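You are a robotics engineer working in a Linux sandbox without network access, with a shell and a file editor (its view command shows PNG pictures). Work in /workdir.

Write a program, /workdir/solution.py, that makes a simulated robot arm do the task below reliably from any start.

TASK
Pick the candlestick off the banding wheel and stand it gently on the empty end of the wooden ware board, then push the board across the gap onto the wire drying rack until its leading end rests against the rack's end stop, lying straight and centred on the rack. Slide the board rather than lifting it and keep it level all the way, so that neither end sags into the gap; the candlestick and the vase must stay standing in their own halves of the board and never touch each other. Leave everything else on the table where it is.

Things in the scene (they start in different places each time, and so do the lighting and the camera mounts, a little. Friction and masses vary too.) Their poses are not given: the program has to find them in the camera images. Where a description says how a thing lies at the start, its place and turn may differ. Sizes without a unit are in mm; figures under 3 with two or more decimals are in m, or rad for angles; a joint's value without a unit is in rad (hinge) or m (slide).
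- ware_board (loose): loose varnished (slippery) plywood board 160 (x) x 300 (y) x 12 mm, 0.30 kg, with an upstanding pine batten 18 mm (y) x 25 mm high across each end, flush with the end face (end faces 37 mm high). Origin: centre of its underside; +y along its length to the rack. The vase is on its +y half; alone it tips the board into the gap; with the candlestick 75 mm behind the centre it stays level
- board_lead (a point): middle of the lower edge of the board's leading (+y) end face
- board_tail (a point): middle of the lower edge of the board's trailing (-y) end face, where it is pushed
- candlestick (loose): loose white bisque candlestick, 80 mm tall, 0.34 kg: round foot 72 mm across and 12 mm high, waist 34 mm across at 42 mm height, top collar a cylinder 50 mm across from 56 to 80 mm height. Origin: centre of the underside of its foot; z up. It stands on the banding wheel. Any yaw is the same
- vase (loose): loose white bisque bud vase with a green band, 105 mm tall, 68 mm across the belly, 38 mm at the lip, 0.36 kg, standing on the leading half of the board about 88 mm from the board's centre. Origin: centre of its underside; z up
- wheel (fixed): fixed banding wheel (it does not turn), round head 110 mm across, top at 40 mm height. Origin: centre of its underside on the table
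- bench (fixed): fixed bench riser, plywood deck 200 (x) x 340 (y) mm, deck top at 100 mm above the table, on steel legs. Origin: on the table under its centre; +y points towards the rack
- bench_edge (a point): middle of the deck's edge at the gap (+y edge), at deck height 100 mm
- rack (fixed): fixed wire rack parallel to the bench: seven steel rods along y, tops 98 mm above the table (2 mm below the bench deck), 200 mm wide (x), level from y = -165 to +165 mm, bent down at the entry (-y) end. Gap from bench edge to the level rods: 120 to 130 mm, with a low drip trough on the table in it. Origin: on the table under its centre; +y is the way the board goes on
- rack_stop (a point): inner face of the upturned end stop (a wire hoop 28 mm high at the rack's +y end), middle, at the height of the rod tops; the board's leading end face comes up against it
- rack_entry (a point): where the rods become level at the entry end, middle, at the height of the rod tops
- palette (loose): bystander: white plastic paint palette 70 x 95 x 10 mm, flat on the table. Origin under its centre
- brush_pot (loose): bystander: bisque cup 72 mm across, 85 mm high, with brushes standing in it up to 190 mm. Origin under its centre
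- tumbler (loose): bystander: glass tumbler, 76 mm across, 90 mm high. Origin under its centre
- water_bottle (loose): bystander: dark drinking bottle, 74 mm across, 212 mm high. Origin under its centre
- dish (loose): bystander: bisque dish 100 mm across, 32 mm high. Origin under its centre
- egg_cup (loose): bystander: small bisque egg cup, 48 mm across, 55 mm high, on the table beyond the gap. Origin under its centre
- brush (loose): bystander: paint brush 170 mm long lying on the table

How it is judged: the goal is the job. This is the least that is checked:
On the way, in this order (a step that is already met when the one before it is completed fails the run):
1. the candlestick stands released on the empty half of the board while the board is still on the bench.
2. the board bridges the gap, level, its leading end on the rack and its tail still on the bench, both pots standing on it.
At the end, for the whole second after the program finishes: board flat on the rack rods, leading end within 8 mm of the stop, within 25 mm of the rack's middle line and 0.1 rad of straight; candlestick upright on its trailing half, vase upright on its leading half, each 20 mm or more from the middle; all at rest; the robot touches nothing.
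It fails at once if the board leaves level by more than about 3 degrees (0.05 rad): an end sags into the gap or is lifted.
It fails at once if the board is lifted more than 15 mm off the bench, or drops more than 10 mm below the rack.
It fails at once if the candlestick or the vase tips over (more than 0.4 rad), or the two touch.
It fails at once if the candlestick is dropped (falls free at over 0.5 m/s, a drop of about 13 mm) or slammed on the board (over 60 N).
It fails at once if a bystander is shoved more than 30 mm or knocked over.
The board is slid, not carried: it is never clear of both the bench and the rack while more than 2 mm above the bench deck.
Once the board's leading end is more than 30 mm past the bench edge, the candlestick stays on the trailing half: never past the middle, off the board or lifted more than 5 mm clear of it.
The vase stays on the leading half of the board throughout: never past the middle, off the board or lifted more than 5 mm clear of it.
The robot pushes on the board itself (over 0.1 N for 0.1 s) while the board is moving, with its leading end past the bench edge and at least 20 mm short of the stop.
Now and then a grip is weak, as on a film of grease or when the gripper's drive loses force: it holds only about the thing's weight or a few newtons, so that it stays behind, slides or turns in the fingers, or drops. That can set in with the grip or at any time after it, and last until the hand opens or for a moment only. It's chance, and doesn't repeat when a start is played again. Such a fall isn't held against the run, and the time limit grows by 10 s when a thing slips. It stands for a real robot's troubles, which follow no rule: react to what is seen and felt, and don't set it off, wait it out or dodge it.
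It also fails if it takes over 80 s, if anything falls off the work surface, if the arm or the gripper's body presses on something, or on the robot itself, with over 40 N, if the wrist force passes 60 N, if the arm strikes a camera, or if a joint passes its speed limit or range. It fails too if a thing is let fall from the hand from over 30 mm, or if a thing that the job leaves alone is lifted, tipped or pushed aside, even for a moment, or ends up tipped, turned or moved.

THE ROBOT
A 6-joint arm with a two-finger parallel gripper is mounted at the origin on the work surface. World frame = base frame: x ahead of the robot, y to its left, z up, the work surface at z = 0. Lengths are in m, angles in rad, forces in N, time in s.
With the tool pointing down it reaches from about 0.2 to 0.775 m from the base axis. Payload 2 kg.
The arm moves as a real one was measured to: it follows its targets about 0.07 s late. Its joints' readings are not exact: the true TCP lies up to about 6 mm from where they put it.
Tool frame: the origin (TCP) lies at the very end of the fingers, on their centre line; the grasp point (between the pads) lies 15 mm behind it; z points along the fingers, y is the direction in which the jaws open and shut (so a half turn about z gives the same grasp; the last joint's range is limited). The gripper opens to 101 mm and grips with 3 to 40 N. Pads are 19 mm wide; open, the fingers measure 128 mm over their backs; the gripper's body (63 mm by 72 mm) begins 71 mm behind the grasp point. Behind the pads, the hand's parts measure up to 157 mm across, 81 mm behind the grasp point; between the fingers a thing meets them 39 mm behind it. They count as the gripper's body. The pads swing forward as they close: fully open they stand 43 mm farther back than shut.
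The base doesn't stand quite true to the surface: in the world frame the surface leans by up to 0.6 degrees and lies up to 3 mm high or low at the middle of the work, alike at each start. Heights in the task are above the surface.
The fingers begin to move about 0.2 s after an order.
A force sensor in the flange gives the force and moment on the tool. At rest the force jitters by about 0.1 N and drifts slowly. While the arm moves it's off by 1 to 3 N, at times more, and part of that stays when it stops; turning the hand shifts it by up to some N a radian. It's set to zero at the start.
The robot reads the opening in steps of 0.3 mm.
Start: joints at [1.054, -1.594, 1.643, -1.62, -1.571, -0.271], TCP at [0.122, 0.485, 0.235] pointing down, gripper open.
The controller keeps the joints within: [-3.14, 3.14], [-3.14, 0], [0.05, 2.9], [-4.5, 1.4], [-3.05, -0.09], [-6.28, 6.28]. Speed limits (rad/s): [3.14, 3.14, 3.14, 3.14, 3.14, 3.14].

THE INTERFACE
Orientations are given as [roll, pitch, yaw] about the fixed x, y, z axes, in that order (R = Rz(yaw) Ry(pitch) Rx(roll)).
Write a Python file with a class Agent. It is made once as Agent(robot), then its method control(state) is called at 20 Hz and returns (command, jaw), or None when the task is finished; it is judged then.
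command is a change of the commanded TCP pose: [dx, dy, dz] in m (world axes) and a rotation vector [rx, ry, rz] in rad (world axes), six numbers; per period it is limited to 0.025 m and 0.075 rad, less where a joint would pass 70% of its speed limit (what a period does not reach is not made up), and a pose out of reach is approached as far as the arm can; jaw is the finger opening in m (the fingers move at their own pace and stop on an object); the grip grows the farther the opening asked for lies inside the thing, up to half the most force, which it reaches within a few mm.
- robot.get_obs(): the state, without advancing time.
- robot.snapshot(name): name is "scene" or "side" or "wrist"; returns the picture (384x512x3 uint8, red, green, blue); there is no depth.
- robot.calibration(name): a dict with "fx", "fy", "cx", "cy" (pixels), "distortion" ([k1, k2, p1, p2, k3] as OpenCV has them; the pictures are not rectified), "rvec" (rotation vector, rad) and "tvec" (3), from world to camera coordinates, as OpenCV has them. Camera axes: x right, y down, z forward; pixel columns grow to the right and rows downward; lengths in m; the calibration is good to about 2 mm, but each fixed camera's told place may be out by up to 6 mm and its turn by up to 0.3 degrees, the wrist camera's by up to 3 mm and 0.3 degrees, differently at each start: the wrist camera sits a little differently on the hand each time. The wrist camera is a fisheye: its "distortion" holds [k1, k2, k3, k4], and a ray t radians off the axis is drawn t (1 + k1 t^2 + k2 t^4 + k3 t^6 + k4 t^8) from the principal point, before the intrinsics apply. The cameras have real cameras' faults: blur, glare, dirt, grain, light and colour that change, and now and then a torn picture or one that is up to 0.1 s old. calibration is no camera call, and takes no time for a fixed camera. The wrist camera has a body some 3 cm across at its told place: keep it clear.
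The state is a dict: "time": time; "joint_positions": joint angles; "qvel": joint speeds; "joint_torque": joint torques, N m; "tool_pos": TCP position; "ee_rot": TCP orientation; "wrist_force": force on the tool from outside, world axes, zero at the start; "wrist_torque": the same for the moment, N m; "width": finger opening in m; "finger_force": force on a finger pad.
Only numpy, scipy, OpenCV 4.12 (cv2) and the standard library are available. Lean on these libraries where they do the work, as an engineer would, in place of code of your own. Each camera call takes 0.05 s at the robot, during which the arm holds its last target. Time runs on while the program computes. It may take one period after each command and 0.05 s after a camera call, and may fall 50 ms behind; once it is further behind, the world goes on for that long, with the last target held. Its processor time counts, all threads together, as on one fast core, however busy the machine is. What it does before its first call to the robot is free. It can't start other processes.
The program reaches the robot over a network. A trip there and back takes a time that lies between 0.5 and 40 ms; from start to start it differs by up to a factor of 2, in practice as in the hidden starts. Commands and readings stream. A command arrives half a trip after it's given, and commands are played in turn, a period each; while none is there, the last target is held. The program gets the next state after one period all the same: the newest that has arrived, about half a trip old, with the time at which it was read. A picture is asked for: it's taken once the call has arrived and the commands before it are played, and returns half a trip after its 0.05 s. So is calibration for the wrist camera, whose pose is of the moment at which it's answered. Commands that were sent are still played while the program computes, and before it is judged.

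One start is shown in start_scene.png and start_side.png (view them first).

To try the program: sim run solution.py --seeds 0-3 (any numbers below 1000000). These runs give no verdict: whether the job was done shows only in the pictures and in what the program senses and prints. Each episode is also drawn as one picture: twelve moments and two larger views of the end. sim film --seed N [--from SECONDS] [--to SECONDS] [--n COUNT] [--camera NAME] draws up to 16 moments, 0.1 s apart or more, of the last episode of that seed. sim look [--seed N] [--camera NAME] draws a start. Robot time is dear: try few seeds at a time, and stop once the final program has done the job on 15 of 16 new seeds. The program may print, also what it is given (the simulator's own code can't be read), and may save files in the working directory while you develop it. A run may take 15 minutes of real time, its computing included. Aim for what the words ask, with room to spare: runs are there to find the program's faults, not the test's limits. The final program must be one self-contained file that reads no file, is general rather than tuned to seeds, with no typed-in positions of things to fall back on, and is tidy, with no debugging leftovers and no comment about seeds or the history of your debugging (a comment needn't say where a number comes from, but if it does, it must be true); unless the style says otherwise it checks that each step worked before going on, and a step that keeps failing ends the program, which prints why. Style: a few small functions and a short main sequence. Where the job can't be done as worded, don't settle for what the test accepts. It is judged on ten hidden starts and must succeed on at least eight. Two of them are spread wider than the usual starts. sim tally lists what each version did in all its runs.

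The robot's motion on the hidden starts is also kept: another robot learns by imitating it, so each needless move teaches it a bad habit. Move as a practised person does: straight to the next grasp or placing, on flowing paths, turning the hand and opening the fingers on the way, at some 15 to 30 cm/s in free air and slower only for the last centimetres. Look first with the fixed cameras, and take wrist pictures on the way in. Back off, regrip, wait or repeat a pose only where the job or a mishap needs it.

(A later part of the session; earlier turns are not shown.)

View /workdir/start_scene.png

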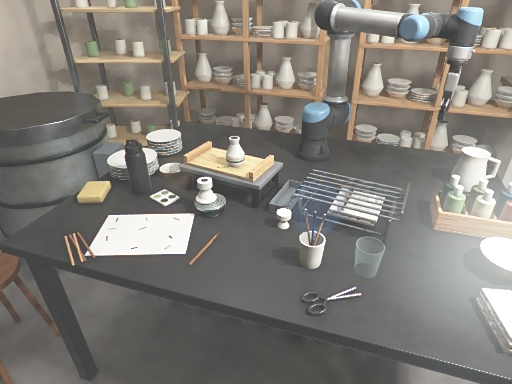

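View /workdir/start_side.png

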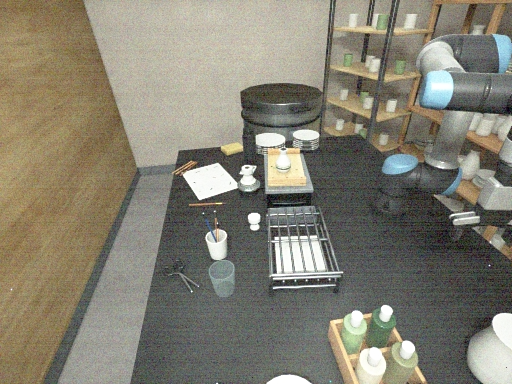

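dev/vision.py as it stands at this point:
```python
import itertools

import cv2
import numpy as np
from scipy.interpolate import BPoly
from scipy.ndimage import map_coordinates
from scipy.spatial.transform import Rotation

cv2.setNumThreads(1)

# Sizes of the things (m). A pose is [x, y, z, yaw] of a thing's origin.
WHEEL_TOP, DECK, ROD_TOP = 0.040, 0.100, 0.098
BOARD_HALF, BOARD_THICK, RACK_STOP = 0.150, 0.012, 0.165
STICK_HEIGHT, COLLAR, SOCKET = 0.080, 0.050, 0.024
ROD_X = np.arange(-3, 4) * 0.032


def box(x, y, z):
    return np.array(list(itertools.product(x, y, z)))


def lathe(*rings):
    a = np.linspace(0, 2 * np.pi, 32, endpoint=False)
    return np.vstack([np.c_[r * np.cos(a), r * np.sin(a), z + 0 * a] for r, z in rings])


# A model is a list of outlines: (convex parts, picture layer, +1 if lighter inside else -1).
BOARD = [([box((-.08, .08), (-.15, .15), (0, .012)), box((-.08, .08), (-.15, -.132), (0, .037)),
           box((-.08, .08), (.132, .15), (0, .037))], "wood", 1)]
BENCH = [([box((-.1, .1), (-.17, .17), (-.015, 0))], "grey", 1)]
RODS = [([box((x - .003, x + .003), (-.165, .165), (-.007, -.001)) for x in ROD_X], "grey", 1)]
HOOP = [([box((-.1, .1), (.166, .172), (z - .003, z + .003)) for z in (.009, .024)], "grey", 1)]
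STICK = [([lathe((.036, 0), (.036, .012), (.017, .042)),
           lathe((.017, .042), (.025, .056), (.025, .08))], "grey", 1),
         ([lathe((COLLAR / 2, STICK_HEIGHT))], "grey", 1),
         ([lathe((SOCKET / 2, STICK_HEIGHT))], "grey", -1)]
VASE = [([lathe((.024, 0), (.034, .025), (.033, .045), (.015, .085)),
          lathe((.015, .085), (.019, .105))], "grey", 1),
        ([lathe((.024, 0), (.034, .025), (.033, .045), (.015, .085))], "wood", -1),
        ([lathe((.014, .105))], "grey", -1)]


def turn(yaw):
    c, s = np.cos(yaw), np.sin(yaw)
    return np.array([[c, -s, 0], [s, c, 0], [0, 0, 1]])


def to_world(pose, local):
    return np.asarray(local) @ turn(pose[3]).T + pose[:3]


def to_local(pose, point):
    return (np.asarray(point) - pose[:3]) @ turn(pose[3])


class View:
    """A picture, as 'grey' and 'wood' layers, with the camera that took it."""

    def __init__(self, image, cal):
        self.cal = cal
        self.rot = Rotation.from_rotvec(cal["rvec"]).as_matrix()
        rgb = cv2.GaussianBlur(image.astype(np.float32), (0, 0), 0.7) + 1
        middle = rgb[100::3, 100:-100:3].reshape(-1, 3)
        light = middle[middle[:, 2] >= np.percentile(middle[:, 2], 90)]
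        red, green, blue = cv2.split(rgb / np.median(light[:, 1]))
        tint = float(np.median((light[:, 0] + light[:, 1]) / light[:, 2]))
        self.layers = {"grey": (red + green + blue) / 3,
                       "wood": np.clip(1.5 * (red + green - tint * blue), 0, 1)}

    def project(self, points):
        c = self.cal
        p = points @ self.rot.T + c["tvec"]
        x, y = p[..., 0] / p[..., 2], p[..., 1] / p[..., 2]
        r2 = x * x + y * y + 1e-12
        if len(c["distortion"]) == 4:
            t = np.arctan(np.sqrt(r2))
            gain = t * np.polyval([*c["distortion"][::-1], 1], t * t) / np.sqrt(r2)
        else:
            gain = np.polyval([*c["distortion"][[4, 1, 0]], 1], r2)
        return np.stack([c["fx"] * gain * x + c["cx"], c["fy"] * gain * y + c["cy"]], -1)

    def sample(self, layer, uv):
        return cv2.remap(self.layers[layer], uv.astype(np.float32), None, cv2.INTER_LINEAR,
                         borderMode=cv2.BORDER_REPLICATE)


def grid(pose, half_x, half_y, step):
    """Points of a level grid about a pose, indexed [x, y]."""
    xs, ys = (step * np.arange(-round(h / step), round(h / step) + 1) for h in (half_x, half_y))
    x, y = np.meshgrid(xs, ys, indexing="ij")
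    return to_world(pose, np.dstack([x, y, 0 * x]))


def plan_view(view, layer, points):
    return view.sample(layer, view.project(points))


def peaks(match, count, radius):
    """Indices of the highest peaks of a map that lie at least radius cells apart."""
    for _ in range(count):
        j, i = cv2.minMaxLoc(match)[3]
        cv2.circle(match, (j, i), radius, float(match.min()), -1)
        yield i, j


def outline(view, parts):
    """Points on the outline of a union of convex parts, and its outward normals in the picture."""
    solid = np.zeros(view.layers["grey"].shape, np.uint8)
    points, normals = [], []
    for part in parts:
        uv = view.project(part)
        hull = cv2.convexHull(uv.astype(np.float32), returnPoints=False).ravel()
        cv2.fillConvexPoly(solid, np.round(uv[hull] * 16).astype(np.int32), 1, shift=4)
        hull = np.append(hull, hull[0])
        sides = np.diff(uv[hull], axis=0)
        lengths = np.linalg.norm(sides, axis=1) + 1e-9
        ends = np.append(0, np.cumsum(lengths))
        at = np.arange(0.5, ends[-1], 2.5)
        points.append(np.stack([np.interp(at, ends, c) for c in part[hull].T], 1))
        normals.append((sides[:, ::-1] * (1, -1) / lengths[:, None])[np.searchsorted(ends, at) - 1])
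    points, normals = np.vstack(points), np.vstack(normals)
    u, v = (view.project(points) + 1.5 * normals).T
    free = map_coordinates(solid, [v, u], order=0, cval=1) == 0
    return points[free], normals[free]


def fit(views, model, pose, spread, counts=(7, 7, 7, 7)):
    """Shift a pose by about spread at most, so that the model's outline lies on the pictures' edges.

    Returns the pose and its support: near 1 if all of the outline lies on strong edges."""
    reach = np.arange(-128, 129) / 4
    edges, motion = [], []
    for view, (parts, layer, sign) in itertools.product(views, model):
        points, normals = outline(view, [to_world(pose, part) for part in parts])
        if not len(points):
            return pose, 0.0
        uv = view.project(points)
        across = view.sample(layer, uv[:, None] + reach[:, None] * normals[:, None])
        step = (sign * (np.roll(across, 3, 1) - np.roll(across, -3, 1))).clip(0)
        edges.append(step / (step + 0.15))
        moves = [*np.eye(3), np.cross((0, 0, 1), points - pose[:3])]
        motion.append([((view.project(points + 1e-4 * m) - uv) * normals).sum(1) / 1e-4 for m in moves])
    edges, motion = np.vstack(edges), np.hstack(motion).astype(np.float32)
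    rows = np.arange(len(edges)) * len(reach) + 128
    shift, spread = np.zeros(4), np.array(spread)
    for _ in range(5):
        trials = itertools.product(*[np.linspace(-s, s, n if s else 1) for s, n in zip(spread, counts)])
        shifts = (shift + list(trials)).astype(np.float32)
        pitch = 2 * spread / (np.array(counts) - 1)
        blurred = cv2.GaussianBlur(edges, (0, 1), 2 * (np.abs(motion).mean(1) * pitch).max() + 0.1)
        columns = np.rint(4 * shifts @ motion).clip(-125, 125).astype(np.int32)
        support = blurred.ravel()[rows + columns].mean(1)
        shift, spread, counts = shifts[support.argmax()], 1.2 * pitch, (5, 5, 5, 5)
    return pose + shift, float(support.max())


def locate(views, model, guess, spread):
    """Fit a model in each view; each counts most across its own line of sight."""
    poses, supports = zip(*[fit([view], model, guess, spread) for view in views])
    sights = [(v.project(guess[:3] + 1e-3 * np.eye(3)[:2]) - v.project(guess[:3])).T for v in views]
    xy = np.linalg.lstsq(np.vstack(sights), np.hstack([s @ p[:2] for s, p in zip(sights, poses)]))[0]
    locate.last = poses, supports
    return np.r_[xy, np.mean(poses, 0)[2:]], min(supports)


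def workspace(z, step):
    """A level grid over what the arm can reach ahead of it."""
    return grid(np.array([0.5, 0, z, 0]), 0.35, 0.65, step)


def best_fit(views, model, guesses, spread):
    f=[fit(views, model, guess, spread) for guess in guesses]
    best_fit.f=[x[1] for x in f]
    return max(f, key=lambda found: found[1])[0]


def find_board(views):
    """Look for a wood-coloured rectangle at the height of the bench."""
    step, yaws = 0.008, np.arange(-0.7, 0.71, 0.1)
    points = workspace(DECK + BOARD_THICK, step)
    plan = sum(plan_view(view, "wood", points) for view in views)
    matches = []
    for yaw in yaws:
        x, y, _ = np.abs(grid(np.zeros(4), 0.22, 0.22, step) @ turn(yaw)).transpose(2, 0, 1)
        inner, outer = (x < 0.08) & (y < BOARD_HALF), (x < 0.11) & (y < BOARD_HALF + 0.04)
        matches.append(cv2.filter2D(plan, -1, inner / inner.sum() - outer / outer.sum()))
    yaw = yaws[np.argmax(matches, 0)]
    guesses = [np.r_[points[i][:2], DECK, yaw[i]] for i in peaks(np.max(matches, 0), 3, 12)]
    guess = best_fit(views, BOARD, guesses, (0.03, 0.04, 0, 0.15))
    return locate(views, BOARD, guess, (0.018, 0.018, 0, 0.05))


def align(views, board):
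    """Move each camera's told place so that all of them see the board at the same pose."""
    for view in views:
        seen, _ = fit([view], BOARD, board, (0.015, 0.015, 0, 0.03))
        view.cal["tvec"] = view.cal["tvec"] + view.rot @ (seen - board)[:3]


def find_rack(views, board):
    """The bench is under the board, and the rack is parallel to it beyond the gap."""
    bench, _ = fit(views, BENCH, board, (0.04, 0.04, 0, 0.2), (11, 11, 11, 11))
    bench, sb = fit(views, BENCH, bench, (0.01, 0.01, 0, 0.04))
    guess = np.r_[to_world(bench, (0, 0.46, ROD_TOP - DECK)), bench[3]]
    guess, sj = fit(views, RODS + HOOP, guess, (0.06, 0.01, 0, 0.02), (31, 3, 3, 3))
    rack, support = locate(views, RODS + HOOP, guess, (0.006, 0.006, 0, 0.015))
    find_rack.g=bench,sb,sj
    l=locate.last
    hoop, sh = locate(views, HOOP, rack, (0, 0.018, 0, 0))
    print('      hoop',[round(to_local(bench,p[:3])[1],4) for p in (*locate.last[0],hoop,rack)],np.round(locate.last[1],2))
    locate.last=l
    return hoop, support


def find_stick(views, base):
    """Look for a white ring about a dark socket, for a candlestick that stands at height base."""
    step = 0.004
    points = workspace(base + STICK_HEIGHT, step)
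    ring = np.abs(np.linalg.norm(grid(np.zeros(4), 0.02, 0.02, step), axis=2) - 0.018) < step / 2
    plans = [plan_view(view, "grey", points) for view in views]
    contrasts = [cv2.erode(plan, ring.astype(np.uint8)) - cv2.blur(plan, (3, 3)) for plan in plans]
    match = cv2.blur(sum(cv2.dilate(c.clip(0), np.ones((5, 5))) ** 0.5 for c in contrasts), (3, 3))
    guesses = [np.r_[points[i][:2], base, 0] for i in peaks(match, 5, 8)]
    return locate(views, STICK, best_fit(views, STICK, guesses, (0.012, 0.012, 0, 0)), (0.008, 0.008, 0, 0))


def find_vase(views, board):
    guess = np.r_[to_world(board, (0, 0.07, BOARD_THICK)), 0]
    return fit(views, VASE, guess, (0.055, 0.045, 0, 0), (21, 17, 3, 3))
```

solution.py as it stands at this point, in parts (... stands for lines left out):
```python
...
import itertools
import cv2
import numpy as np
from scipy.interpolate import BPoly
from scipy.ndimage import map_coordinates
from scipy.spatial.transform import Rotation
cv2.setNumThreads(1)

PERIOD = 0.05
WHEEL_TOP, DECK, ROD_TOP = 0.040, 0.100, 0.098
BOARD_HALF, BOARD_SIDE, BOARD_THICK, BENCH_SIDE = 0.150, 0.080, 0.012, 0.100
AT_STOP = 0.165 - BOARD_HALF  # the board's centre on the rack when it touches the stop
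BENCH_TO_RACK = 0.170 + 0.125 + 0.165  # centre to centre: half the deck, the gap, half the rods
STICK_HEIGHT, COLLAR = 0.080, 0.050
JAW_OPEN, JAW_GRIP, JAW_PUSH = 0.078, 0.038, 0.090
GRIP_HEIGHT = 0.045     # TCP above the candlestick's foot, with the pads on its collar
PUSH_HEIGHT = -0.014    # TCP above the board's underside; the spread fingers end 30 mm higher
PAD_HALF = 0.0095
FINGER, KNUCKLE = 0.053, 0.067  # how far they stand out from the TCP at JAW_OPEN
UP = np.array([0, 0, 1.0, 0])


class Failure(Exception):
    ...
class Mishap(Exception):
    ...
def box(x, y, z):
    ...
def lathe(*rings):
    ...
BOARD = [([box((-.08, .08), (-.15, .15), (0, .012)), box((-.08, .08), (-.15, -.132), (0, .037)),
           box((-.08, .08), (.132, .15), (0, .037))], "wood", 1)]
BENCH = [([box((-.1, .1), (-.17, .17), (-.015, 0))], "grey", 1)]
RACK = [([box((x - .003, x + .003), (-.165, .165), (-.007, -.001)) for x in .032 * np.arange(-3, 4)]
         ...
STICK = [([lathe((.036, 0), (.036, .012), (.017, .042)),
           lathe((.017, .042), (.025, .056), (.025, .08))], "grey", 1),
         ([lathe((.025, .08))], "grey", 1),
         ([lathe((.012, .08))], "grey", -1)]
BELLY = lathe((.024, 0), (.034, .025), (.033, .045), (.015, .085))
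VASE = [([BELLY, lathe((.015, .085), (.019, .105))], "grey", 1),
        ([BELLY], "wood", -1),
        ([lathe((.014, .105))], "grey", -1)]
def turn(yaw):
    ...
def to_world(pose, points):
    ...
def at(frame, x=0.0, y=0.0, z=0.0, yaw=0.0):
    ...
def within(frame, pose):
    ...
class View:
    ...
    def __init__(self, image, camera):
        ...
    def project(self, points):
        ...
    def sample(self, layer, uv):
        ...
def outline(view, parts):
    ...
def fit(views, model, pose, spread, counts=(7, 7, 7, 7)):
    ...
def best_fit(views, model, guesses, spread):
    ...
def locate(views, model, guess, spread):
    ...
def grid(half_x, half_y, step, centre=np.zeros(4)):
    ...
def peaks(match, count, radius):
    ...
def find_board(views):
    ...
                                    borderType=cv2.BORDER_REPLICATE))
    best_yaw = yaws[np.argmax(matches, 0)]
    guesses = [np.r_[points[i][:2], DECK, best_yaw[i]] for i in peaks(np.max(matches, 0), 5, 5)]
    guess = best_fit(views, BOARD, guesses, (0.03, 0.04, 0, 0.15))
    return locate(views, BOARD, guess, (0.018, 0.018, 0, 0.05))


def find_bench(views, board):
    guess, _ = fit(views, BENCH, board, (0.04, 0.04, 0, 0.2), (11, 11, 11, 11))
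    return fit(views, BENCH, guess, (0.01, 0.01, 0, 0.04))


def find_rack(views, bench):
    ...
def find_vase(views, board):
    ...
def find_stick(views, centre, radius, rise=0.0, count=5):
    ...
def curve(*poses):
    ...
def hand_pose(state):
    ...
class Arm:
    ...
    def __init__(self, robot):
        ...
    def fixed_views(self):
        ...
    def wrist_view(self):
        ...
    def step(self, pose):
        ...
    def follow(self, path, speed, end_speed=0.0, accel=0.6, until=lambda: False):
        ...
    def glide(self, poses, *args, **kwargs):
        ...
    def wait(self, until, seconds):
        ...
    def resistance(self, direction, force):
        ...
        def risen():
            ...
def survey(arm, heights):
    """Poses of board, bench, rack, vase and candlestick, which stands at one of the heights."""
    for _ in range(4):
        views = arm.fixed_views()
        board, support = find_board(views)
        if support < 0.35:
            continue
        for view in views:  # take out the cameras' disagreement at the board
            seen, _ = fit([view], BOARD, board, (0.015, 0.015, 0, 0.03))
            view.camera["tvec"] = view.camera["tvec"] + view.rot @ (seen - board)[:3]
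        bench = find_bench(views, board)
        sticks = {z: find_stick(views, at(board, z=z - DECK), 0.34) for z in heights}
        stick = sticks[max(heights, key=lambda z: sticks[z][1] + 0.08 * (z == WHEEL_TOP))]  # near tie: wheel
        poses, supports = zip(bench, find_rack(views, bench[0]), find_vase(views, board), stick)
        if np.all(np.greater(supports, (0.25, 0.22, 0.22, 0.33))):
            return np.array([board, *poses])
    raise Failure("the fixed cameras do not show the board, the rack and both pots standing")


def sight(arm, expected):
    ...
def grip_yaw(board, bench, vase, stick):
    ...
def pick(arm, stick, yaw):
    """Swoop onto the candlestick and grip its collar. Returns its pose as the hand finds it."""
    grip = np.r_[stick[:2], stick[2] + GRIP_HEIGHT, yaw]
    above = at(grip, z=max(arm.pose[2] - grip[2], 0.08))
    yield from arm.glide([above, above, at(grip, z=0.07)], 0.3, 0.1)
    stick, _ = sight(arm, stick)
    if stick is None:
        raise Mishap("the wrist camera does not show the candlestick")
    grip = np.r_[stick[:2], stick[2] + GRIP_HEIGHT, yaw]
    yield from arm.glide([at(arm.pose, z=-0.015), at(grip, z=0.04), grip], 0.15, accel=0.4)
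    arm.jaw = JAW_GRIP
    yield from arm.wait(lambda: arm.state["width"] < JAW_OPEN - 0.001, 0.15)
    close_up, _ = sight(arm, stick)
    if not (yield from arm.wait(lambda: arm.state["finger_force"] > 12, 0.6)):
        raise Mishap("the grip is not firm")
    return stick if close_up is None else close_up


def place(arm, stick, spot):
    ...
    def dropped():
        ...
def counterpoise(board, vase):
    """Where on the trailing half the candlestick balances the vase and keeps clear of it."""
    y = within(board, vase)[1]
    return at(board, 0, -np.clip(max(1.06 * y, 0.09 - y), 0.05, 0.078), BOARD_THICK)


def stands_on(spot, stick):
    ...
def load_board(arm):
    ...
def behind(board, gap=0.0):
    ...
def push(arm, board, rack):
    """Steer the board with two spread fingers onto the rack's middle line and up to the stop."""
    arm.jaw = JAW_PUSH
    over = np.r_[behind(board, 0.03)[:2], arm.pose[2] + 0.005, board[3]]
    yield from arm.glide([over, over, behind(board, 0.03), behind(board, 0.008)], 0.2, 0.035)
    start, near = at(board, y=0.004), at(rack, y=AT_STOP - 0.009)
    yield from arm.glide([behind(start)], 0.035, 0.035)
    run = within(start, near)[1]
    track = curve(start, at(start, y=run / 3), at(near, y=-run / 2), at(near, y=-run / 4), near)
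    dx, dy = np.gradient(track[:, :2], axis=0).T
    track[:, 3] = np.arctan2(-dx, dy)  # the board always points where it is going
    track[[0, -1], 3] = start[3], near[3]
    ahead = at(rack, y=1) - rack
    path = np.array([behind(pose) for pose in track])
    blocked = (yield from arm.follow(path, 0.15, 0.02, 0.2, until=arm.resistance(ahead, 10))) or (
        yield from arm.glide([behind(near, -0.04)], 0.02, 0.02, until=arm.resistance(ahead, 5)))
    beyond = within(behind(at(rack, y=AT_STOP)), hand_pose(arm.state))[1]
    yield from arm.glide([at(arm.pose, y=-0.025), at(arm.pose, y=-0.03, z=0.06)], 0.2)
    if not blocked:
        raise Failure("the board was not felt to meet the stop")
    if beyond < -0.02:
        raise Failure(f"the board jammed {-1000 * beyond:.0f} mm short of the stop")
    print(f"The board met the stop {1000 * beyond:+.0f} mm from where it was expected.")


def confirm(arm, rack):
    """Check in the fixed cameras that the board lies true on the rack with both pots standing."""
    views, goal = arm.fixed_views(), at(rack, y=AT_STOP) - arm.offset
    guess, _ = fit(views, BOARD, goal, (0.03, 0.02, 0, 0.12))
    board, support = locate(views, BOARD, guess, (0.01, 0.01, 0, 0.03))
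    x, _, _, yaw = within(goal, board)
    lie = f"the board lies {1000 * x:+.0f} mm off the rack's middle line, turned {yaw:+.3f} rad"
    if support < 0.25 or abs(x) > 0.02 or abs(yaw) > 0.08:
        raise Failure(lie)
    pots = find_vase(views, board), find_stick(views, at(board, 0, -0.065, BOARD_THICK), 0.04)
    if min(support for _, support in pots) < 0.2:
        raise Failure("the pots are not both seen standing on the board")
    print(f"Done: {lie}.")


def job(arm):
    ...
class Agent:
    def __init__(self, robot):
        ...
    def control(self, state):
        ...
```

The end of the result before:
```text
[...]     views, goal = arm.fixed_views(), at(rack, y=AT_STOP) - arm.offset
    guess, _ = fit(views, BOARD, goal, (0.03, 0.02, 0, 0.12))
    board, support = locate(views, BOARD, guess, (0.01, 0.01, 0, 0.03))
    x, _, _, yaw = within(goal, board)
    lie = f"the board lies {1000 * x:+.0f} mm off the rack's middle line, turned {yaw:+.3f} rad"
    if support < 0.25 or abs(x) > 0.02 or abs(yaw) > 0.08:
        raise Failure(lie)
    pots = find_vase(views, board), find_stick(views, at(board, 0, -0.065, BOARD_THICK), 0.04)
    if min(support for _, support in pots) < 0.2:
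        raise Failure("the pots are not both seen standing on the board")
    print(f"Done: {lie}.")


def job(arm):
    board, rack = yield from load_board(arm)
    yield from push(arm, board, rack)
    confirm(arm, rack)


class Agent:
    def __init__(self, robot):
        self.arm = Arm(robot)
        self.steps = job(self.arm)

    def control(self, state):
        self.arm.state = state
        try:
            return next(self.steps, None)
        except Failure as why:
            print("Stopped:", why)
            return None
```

```bash
cd /workdir; python - <<'E'
s=open('solution.py').read()
def rep(a,b):
    global s
    assert a in s,a
    s=s.replace(a,b)
rep('''        stick = sticks[max(heights, key=lambda z: sticks[z][1] + 0.08 * (z == WHEEL_TOP))]  # near tie: wheel
        poses, supports = zip(bench, find_rack(views, bench[0]), find_vase(views, board), stick)''','''        z = max(heights, key=lambda z: sticks[z][1] + 0.08 * (z == WHEEL_TOP))  # the wheel wins a near tie
        poses, supports = zip(bench, find_rack(views, bench[0]), find_vase(views, board), sticks[z])''')
rep('''    grip = np.r_[stick[:2], stick[2] + GRIP_HEIGHT, yaw]
    yield from arm.glide([at(arm.pose, z=-0.015)''','''    # An old picture, taken from higher up, must not send the fingers too deep.
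    grip = np.r_[stick[:2], max(stick[2] + GRIP_HEIGHT, grip[2] - 0.015), yaw]
    yield from arm.glide([at(arm.pose, z=-0.015)''')
rep('''    y = within(board, vase)[1]
    return at(board, 0, -np.clip(max(1.06 * y,''','''    y = within(board, vase)[1]
    return at(board, 0, -np.clip(max(y * VASE_MASS / STICK_MASS,''')
rep("STICK_HEIGHT, COLLAR = 0.080, 0.050\n","STICK_HEIGHT, COLLAR = 0.080, 0.050\nSTICK_MASS, VASE_MASS = 0.34, 0.36\n")
open('solution.py','w').write(s)
E
sim run solution.py --seeds 200-207 | tee -a dev/final.txt | grep -v printed:
```

```text
seed 200: ran (15.58 s, 0.15 s of it while the program computed)
  peaks (forces smoothed over 0.04 s; joint_speed as a share of its limit): {'wrist_N': 16.96, 'joint_speed': 0.27}
    The board met the stop -3 mm from where it was expected.
    Done: the board lies +3 mm off the rack's middle line, turned -0.027 rad.
seed 201: ran (15.68 s, 0.13 s of it while the program computed)
  peaks (forces smoothed over 0.04 s; joint_speed as a share of its limit): {'wrist_N': 16.96, 'joint_speed': 0.28}
    The board met the stop -2 mm from where it was expected.
    Done: the board lies +0 mm off the rack's middle line, turned -0.020 rad.
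seed 202: ran (15.87 s, 0.28 s of it while the program computed)
  peaks (forces smoothed over 0.04 s; joint_speed as a share of its limit): {'wrist_N': 11.8, 'joint_speed': 0.3}
    The board met the stop -1 mm from where it was expected.
    Done: the board lies -0 mm off the rack's middle line, turned -0.016 rad.
seed 203: ran (15.63 s, 0.15 s of it while the program computed)
  peaks (forces smoothed over 0.04 s; joint_speed as a share of its limit): {'wrist_N': 16.75, 'joint_speed': 0.28}
    The board met the stop +3 mm from where it was expected.
    Done: the board lies -1 mm off the rack's middle line, turned +0.012 rad.
seed 204: ran (15.48 s, 0.11 s of it while the program computed)
  peaks (forces smoothed over 0.04 s; joint_speed as a share of its limit): {'wrist_N': 15.59, 'joint_speed': 0.24}
    The board met the stop -6 mm from where it was expected.
    Done: the board lies +1 mm off the rack's middle line, turned -0.024 rad.
seed 205: ran (15.18 s, 0.18 s of it while the program computed)
  peaks (forces smoothed over 0.04 s; joint_speed as a share of its limit): {'wrist_N': 17.59, 'joint_speed': 0.27}
    The board met the stop -8 mm from where it was expected.
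    Done: the board lies -1 mm off the rack's middle line, turned -0.020 rad.
seed 206: ran (15.25 s, 0.17 s of it while the program computed)
  peaks (forces smoothed over 0.04 s; joint_speed as a share of its limit): {'wrist_N': 18.48, 'joint_speed': 0.25}
    The board met the stop -7 mm from where it was expected.
    Done: the board lies +1 mm off the rack's middle line, turned -0.019 rad.
seed 207: ran (15.27 s, 0.15 s of it while the program computed)
  peaks (forces smoothed over 0.04 s; joint_speed as a share of its limit): {'wrist_N': 10.79, 'joint_speed': 0.26}
    The board met the stop -6 mm from where it was expected.
    Stopped: the pots are not both seen standing on the board
seed 200 drawn, picture: /workdir/pics/film_83_200.png
seed 201 drawn, picture: /workdir/pics/film_83_201.png
seed 202 drawn, picture: /workdir/pics/film_83_202.png
seed 203 drawn, picture: /workdir/pics/film_83_203.png
seed 204 drawn, picture: /workdir/pics/film_83_204.png
seed 205 drawn, picture: /workdir/pics/film_83_205.png
seed 206 drawn, picture: /workdir/pics/film_83_206.png
seed 207 drawn, picture: /workdir/pics/film_83_207.png
8 run
```

View /workdir/pics/film_83_207.png

```bash
cd /workdir; sim tally | tail -2; python - <<'E'
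import cv2,numpy as np
o=[cv2.resize(cv2.imread(f'pics/film_83_{s}.png')[675:],(800,300)) for s in range(200,208)]
cv2.imwrite('pics/z.png',np.vstack([np.hstack(o[i:i+2]) for i in range(0,8,2)]))
E
```

View /workdir/pics/z.png

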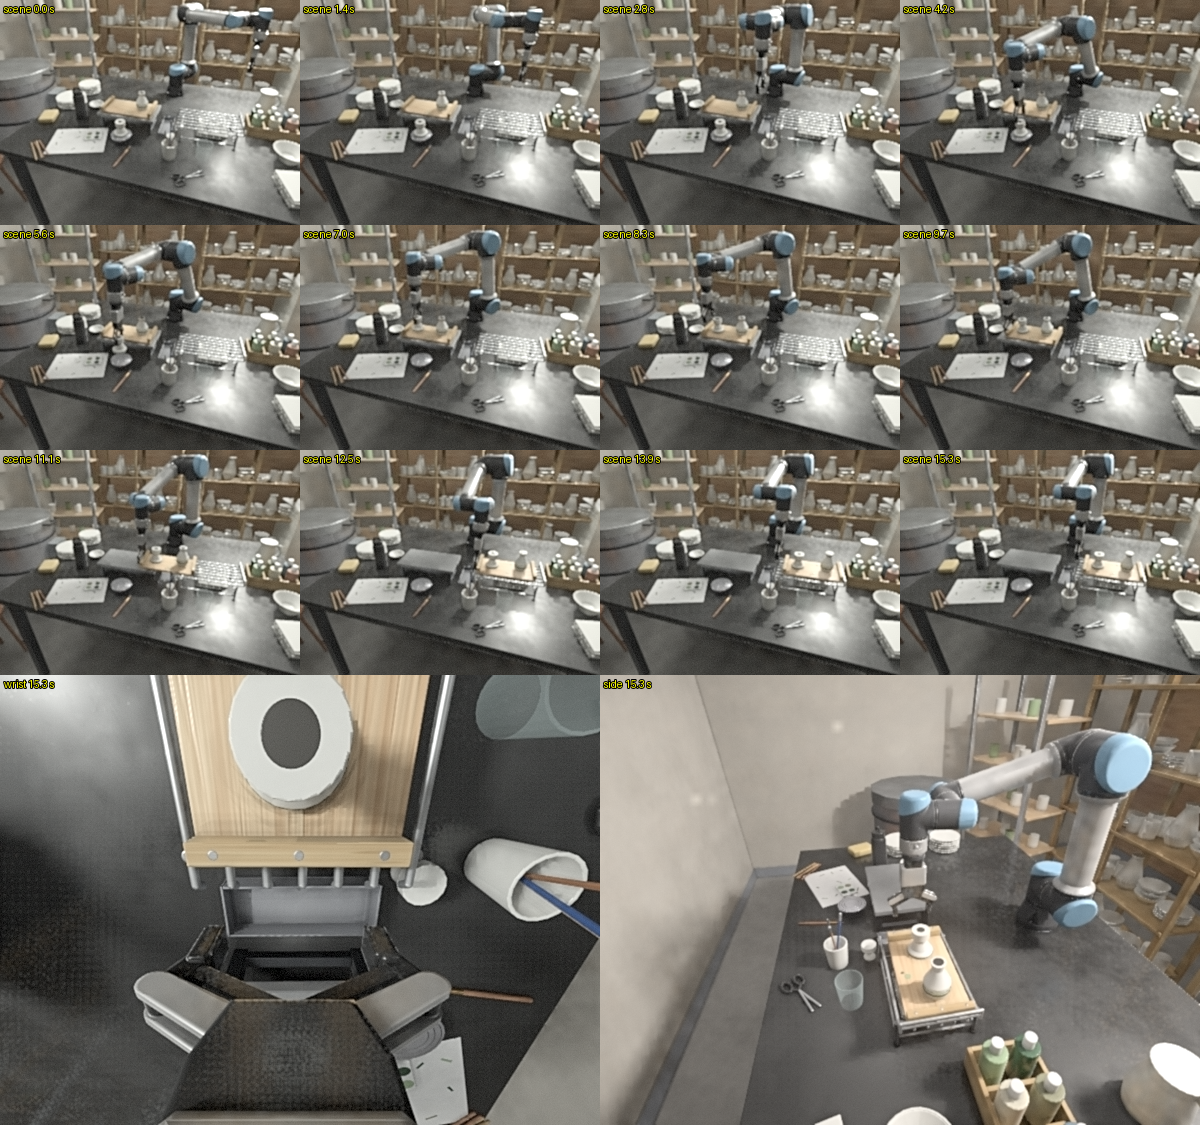

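```text
version 11, dev/slip_slide.py: 1 runs, on seeds 24; peak wrist force 15 N, highest fall 0 mm, largest shift of a thing to be left alone 0 mm
version 12, solution.py as it stands: 8 runs, on seeds 200-207; peak wrist force 18 N, highest fall 0 mm, largest shift of a thing to be left alone 0 mm
```

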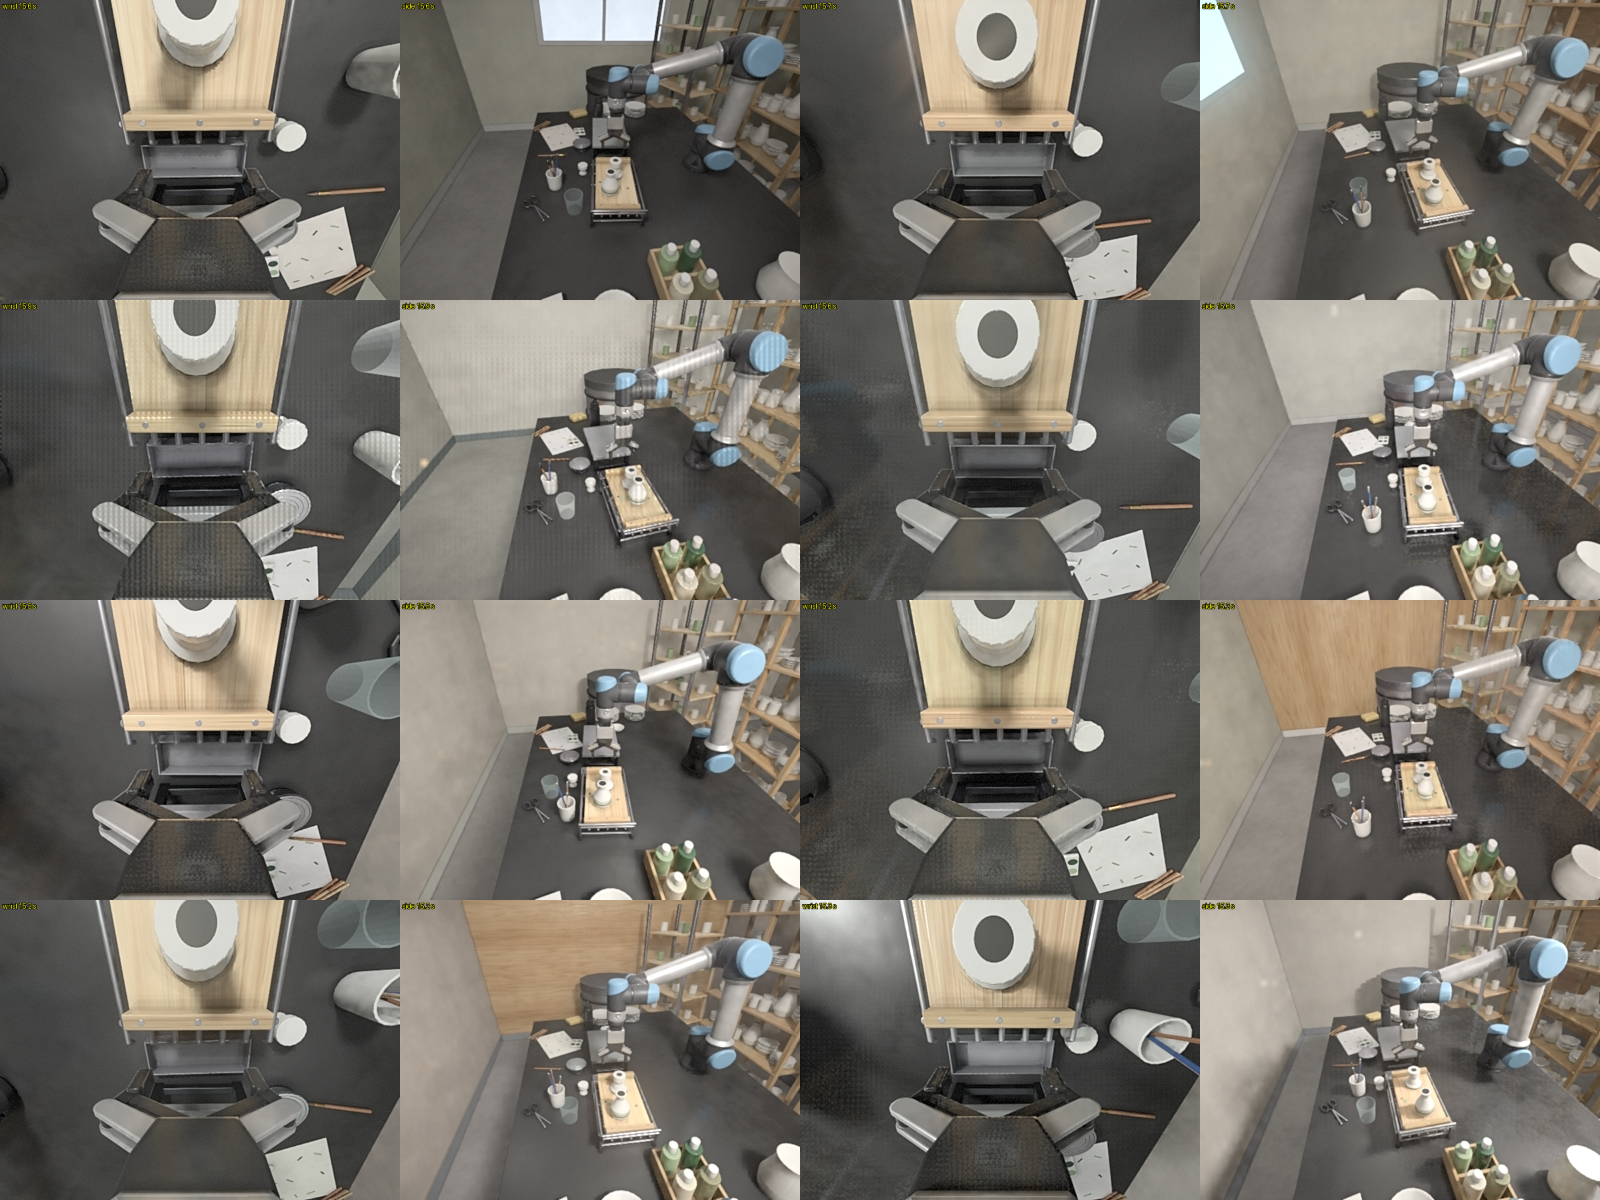

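```bash
cd /workdir; python - <<'E'
s=open('solution.py').read()
def rep(a,b):
    global s
    assert a in s,a
    s=s.replace(a,b)
rep('''        for view in views:  # take out the cameras' disagreement at the board
            seen, _ = fit([view], BOARD, board, (0.015, 0.015, 0, 0.03))
            view.camera["tvec"] = view.camera["tvec"] + view.rot @ (seen - board)[:3]
''','''        align(views, board)
''')
rep('''def find_bench(''','''def align(views, board):
    """Correct the cameras' told places so that they agree on where the board is."""
    for view in views:
        seen, _ = fit([view], BOARD, board, (0.015, 0.015, 0, 0.03))
        view.camera["tvec"] = view.camera["tvec"] + view.rot @ (seen - board)[:3]


def find_bench(''')
rep('''    pots = find_vase''','''    align(views, board)
    pots = find_vase''')
rep("AT_STOP - 0.009","AT_STOP - 0.012")
open('solution.py','w').write(s)
E
sim run solution.py --seeds 300-307 | tee -a dev/final.txt | grep -v -e printed: -e drawn
```

```text
seed 300: ran (15.83 s, 0.12 s of it while the program computed)
  peaks (forces smoothed over 0.04 s; joint_speed as a share of its limit): {'wrist_N': 14.32, 'joint_speed': 0.25}
    The board met the stop +4 mm from where it was expected.
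    Done: the board lies -1 mm off the rack's middle line, turned -0.011 rad.
seed 301: ran (15.87 s, 0.12 s of it while the program computed)
  peaks (forces smoothed over 0.04 s; joint_speed as a share of its limit): {'wrist_N': 17.28, 'joint_speed': 0.28}
    The board met the stop +2 mm from where it was expected.
    Done: the board lies -1 mm off the rack's middle line, turned -0.010 rad.
seed 302: ran (15.82 s, 0.31 s of it while the program computed)
  peaks (forces smoothed over 0.04 s; joint_speed as a share of its limit): {'wrist_N': 14.26, 'joint_speed': 0.25}
    The board met the stop -1 mm from where it was expected.
    Done: the board lies -4 mm off the rack's middle line, turned -0.012 rad.
seed 303: ran (15.54 s, 0.18 s of it while the program computed)
  peaks (forces smoothed over 0.04 s; joint_speed as a share of its limit): {'wrist_N': 15.39, 'joint_speed': 0.31}
    The board met the stop -6 mm from where it was expected.
    Done: the board lies +3 mm off the rack's middle line, turned -0.011 rad.
seed 304: ran (15.67 s, 0.07 s of it while the program computed)
  peaks (forces smoothed over 0.04 s; joint_speed as a share of its limit): {'wrist_N': 14.29, 'joint_speed': 0.29}
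    The board met the stop -1 mm from where it was expected.
    Done: the board lies +1 mm off the rack's middle line, turned -0.016 rad.
seed 305: ran (15.62 s, 0.13 s of it while the program computed)
  peaks (forces smoothed over 0.04 s; joint_speed as a share of its limit): {'wrist_N': 14.06, 'joint_speed': 0.27}
    The board met the stop -1 mm from where it was expected.
    Done: the board lies -2 mm off the rack's middle line, turned -0.016 rad.
seed 306: ran (16.17 s, 0.12 s of it while the program computed)
  peaks (forces smoothed over 0.04 s; joint_speed as a share of its limit): {'wrist_N': 15.9, 'joint_speed': 0.29}
    The board met the stop +5 mm from where it was expected.
    Done: the board lies -2 mm off the rack's middle line, turned -0.011 rad.
seed 307: ran (15.52 s, 0.28 s of it while the program computed)
  peaks (forces smoothed over 0.04 s; joint_speed as a share of its limit): {'wrist_N': 13.2, 'joint_speed': 0.28}
    The board met the stop -4 mm from where it was expected.
    Done: the board lies -0 mm off the rack's middle line, turned -0.022 rad.
8 run
```

```bash
cd /workdir; sim run solution.py --seeds 308-315 | tee -a dev/final.txt | grep -v -e printed: -e drawn; sim tally | tail -1; python - <<'E'
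import cv2,numpy as np,glob
o=[]
for s in range(300,316):
    im=cv2.imread(glob.glob(f'pics/film_*_{s}.png')[0])[675:]
    o.append(np.hstack([cv2.resize(im[0:260,150:470],(180,300)),cv2.resize(im[190:400,820:1040],(270,300))]))
cv2.imwrite('pics/z.png',np.vstack([np.hstack(o[i:i+4]) for i in range(0,16,4)]))
E
```

View /workdir/pics/z.png

```text
seed 308: ran (15.32 s, 0.09 s of it while the program computed)
  peaks (forces smoothed over 0.04 s; joint_speed as a share of its limit): {'wrist_N': 15.37, 'joint_speed': 0.26}
    The board met the stop -5 mm from where it was expected.
    Done: the board lies +0 mm off the rack's middle line, turned -0.012 rad.
seed 309: ran (15.68 s, 0.17 s of it while the program computed)
  peaks (forces smoothed over 0.04 s; joint_speed as a share of its limit): {'wrist_N': 11.54, 'joint_speed': 0.26}
    The board met the stop -1 mm from where it was expected.
    Done: the board lies -1 mm off the rack's middle line, turned -0.015 rad.
seed 310: ran (15.55 s, 0.17 s of it while the program computed)
  peaks (forces smoothed over 0.04 s; joint_speed as a share of its limit): {'wrist_N': 15.86, 'joint_speed': 0.26}
    The board met the stop -7 mm from where it was expected.
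    Done: the board lies +2 mm off the rack's middle line, turned -0.019 rad.
seed 311: ran (15.97 s, 0.26 s of it while the program computed)
  peaks (forces smoothed over 0.04 s; joint_speed as a share of its limit): {'wrist_N': 12.53, 'joint_speed': 0.29}
    The board met the stop +1 mm from where it was expected.
    Done: the board lies +1 mm off the rack's middle line, turned -0.016 rad.
seed 312: ran (15.63 s, 0.15 s of it while the program computed)
  peaks (forces smoothed over 0.04 s; joint_speed as a share of its limit): {'wrist_N': 17.16, 'joint_speed': 0.27}
    The board met the stop -6 mm from where it was expected.
    Done: the board lies +3 mm off the rack's middle line, turned -0.025 rad.
seed 313: ran (15.46 s, 0.14 s of it while the program computed)
  peaks (forces smoothed over 0.04 s; joint_speed as a share of its limit): {'wrist_N': 10.39, 'joint_speed': 0.26}
    The board met the stop -3 mm from where it was expected.
    Done: the board lies -3 mm off the rack's middle line, turned -0.012 rad.
seed 314: ran (15.13 s, 0.17 s of it while the program computed)
  peaks (forces smoothed over 0.04 s; joint_speed as a share of its limit): {'wrist_N': 28.03, 'joint_speed': 0.28}
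    The board met the stop -16 mm from where it was expected.
    Done: the board lies +3 mm off the rack's middle line, turned -0.016 rad.
seed 315: ran (15.95 s, 0.07 s of it while the program computed)
  peaks (forces smoothed over 0.04 s; joint_speed as a share of its limit): {'wrist_N': 17.4, 'joint_speed': 0.27}
    The board met the stop +1 mm from where it was expected.
    Done: the board lies -2 mm off the rack's middle line, turned -0.023 rad.
8 run
version 13, solution.py as it stands: 16 runs, on seeds 300-315; peak wrist force 28 N, highest fall 0 mm, largest shift of a thing to be left alone 0 mm
```

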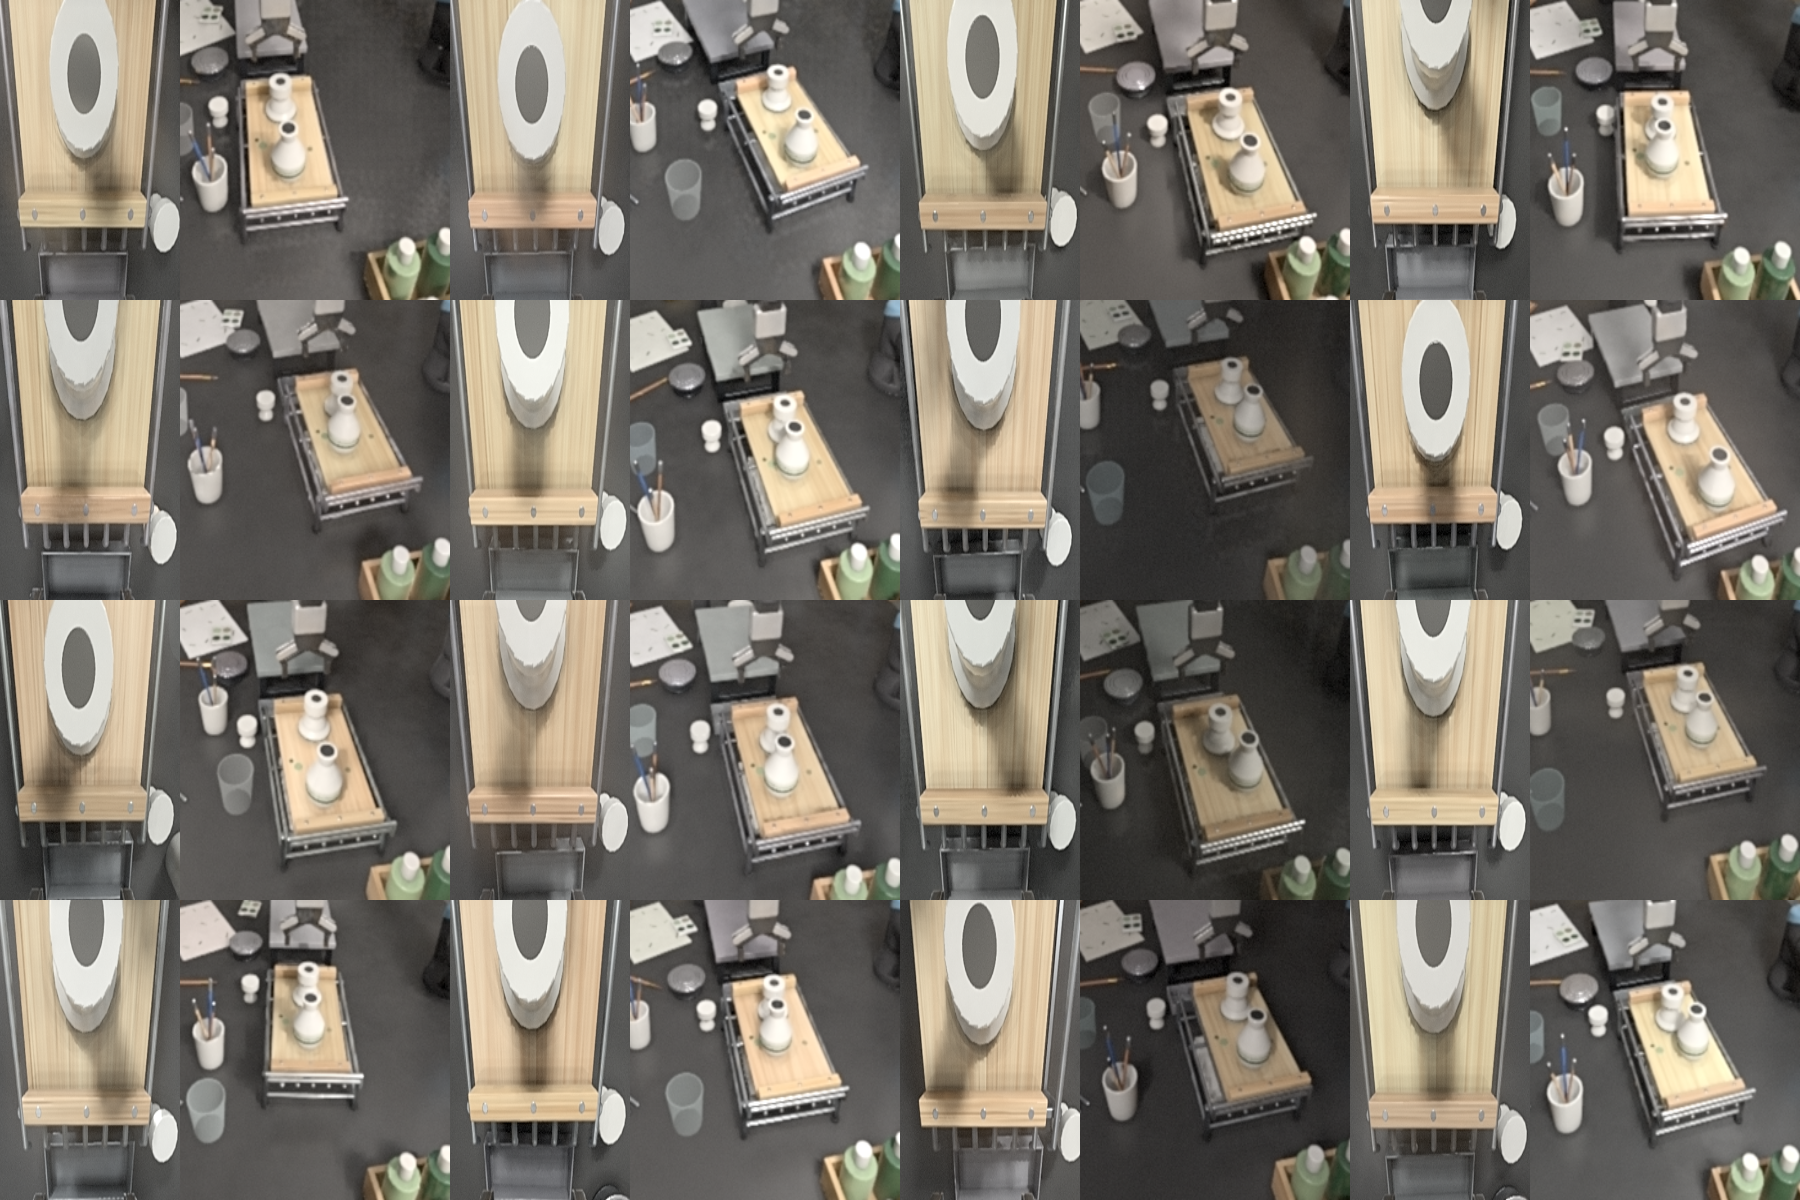

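```bash
cd /workdir; sim film --seed 303 --from 9.6 --to 11.8 --n 12 --camera scene; grep -n "print\|seed" solution.py
```

```text
picture: /workdir/pics/part_1_303.png
438:            print(f"At {arm.state['time']:.1f} s, {why}: looking again.")
472:    print(f"The board met the stop {1000 * beyond:+.0f} mm from where it was expected.")
488:    print(f"Done: {lie}.")
507:            print("Stopped:", why)
```

View /workdir/pics/part_1_303.png

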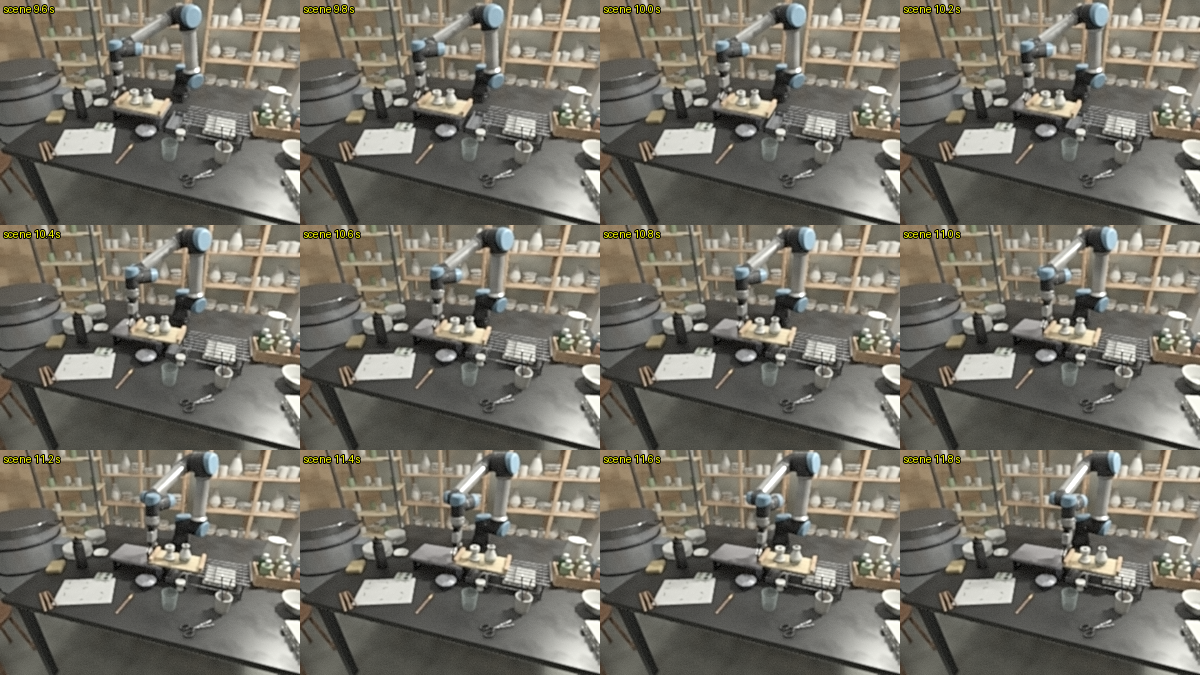

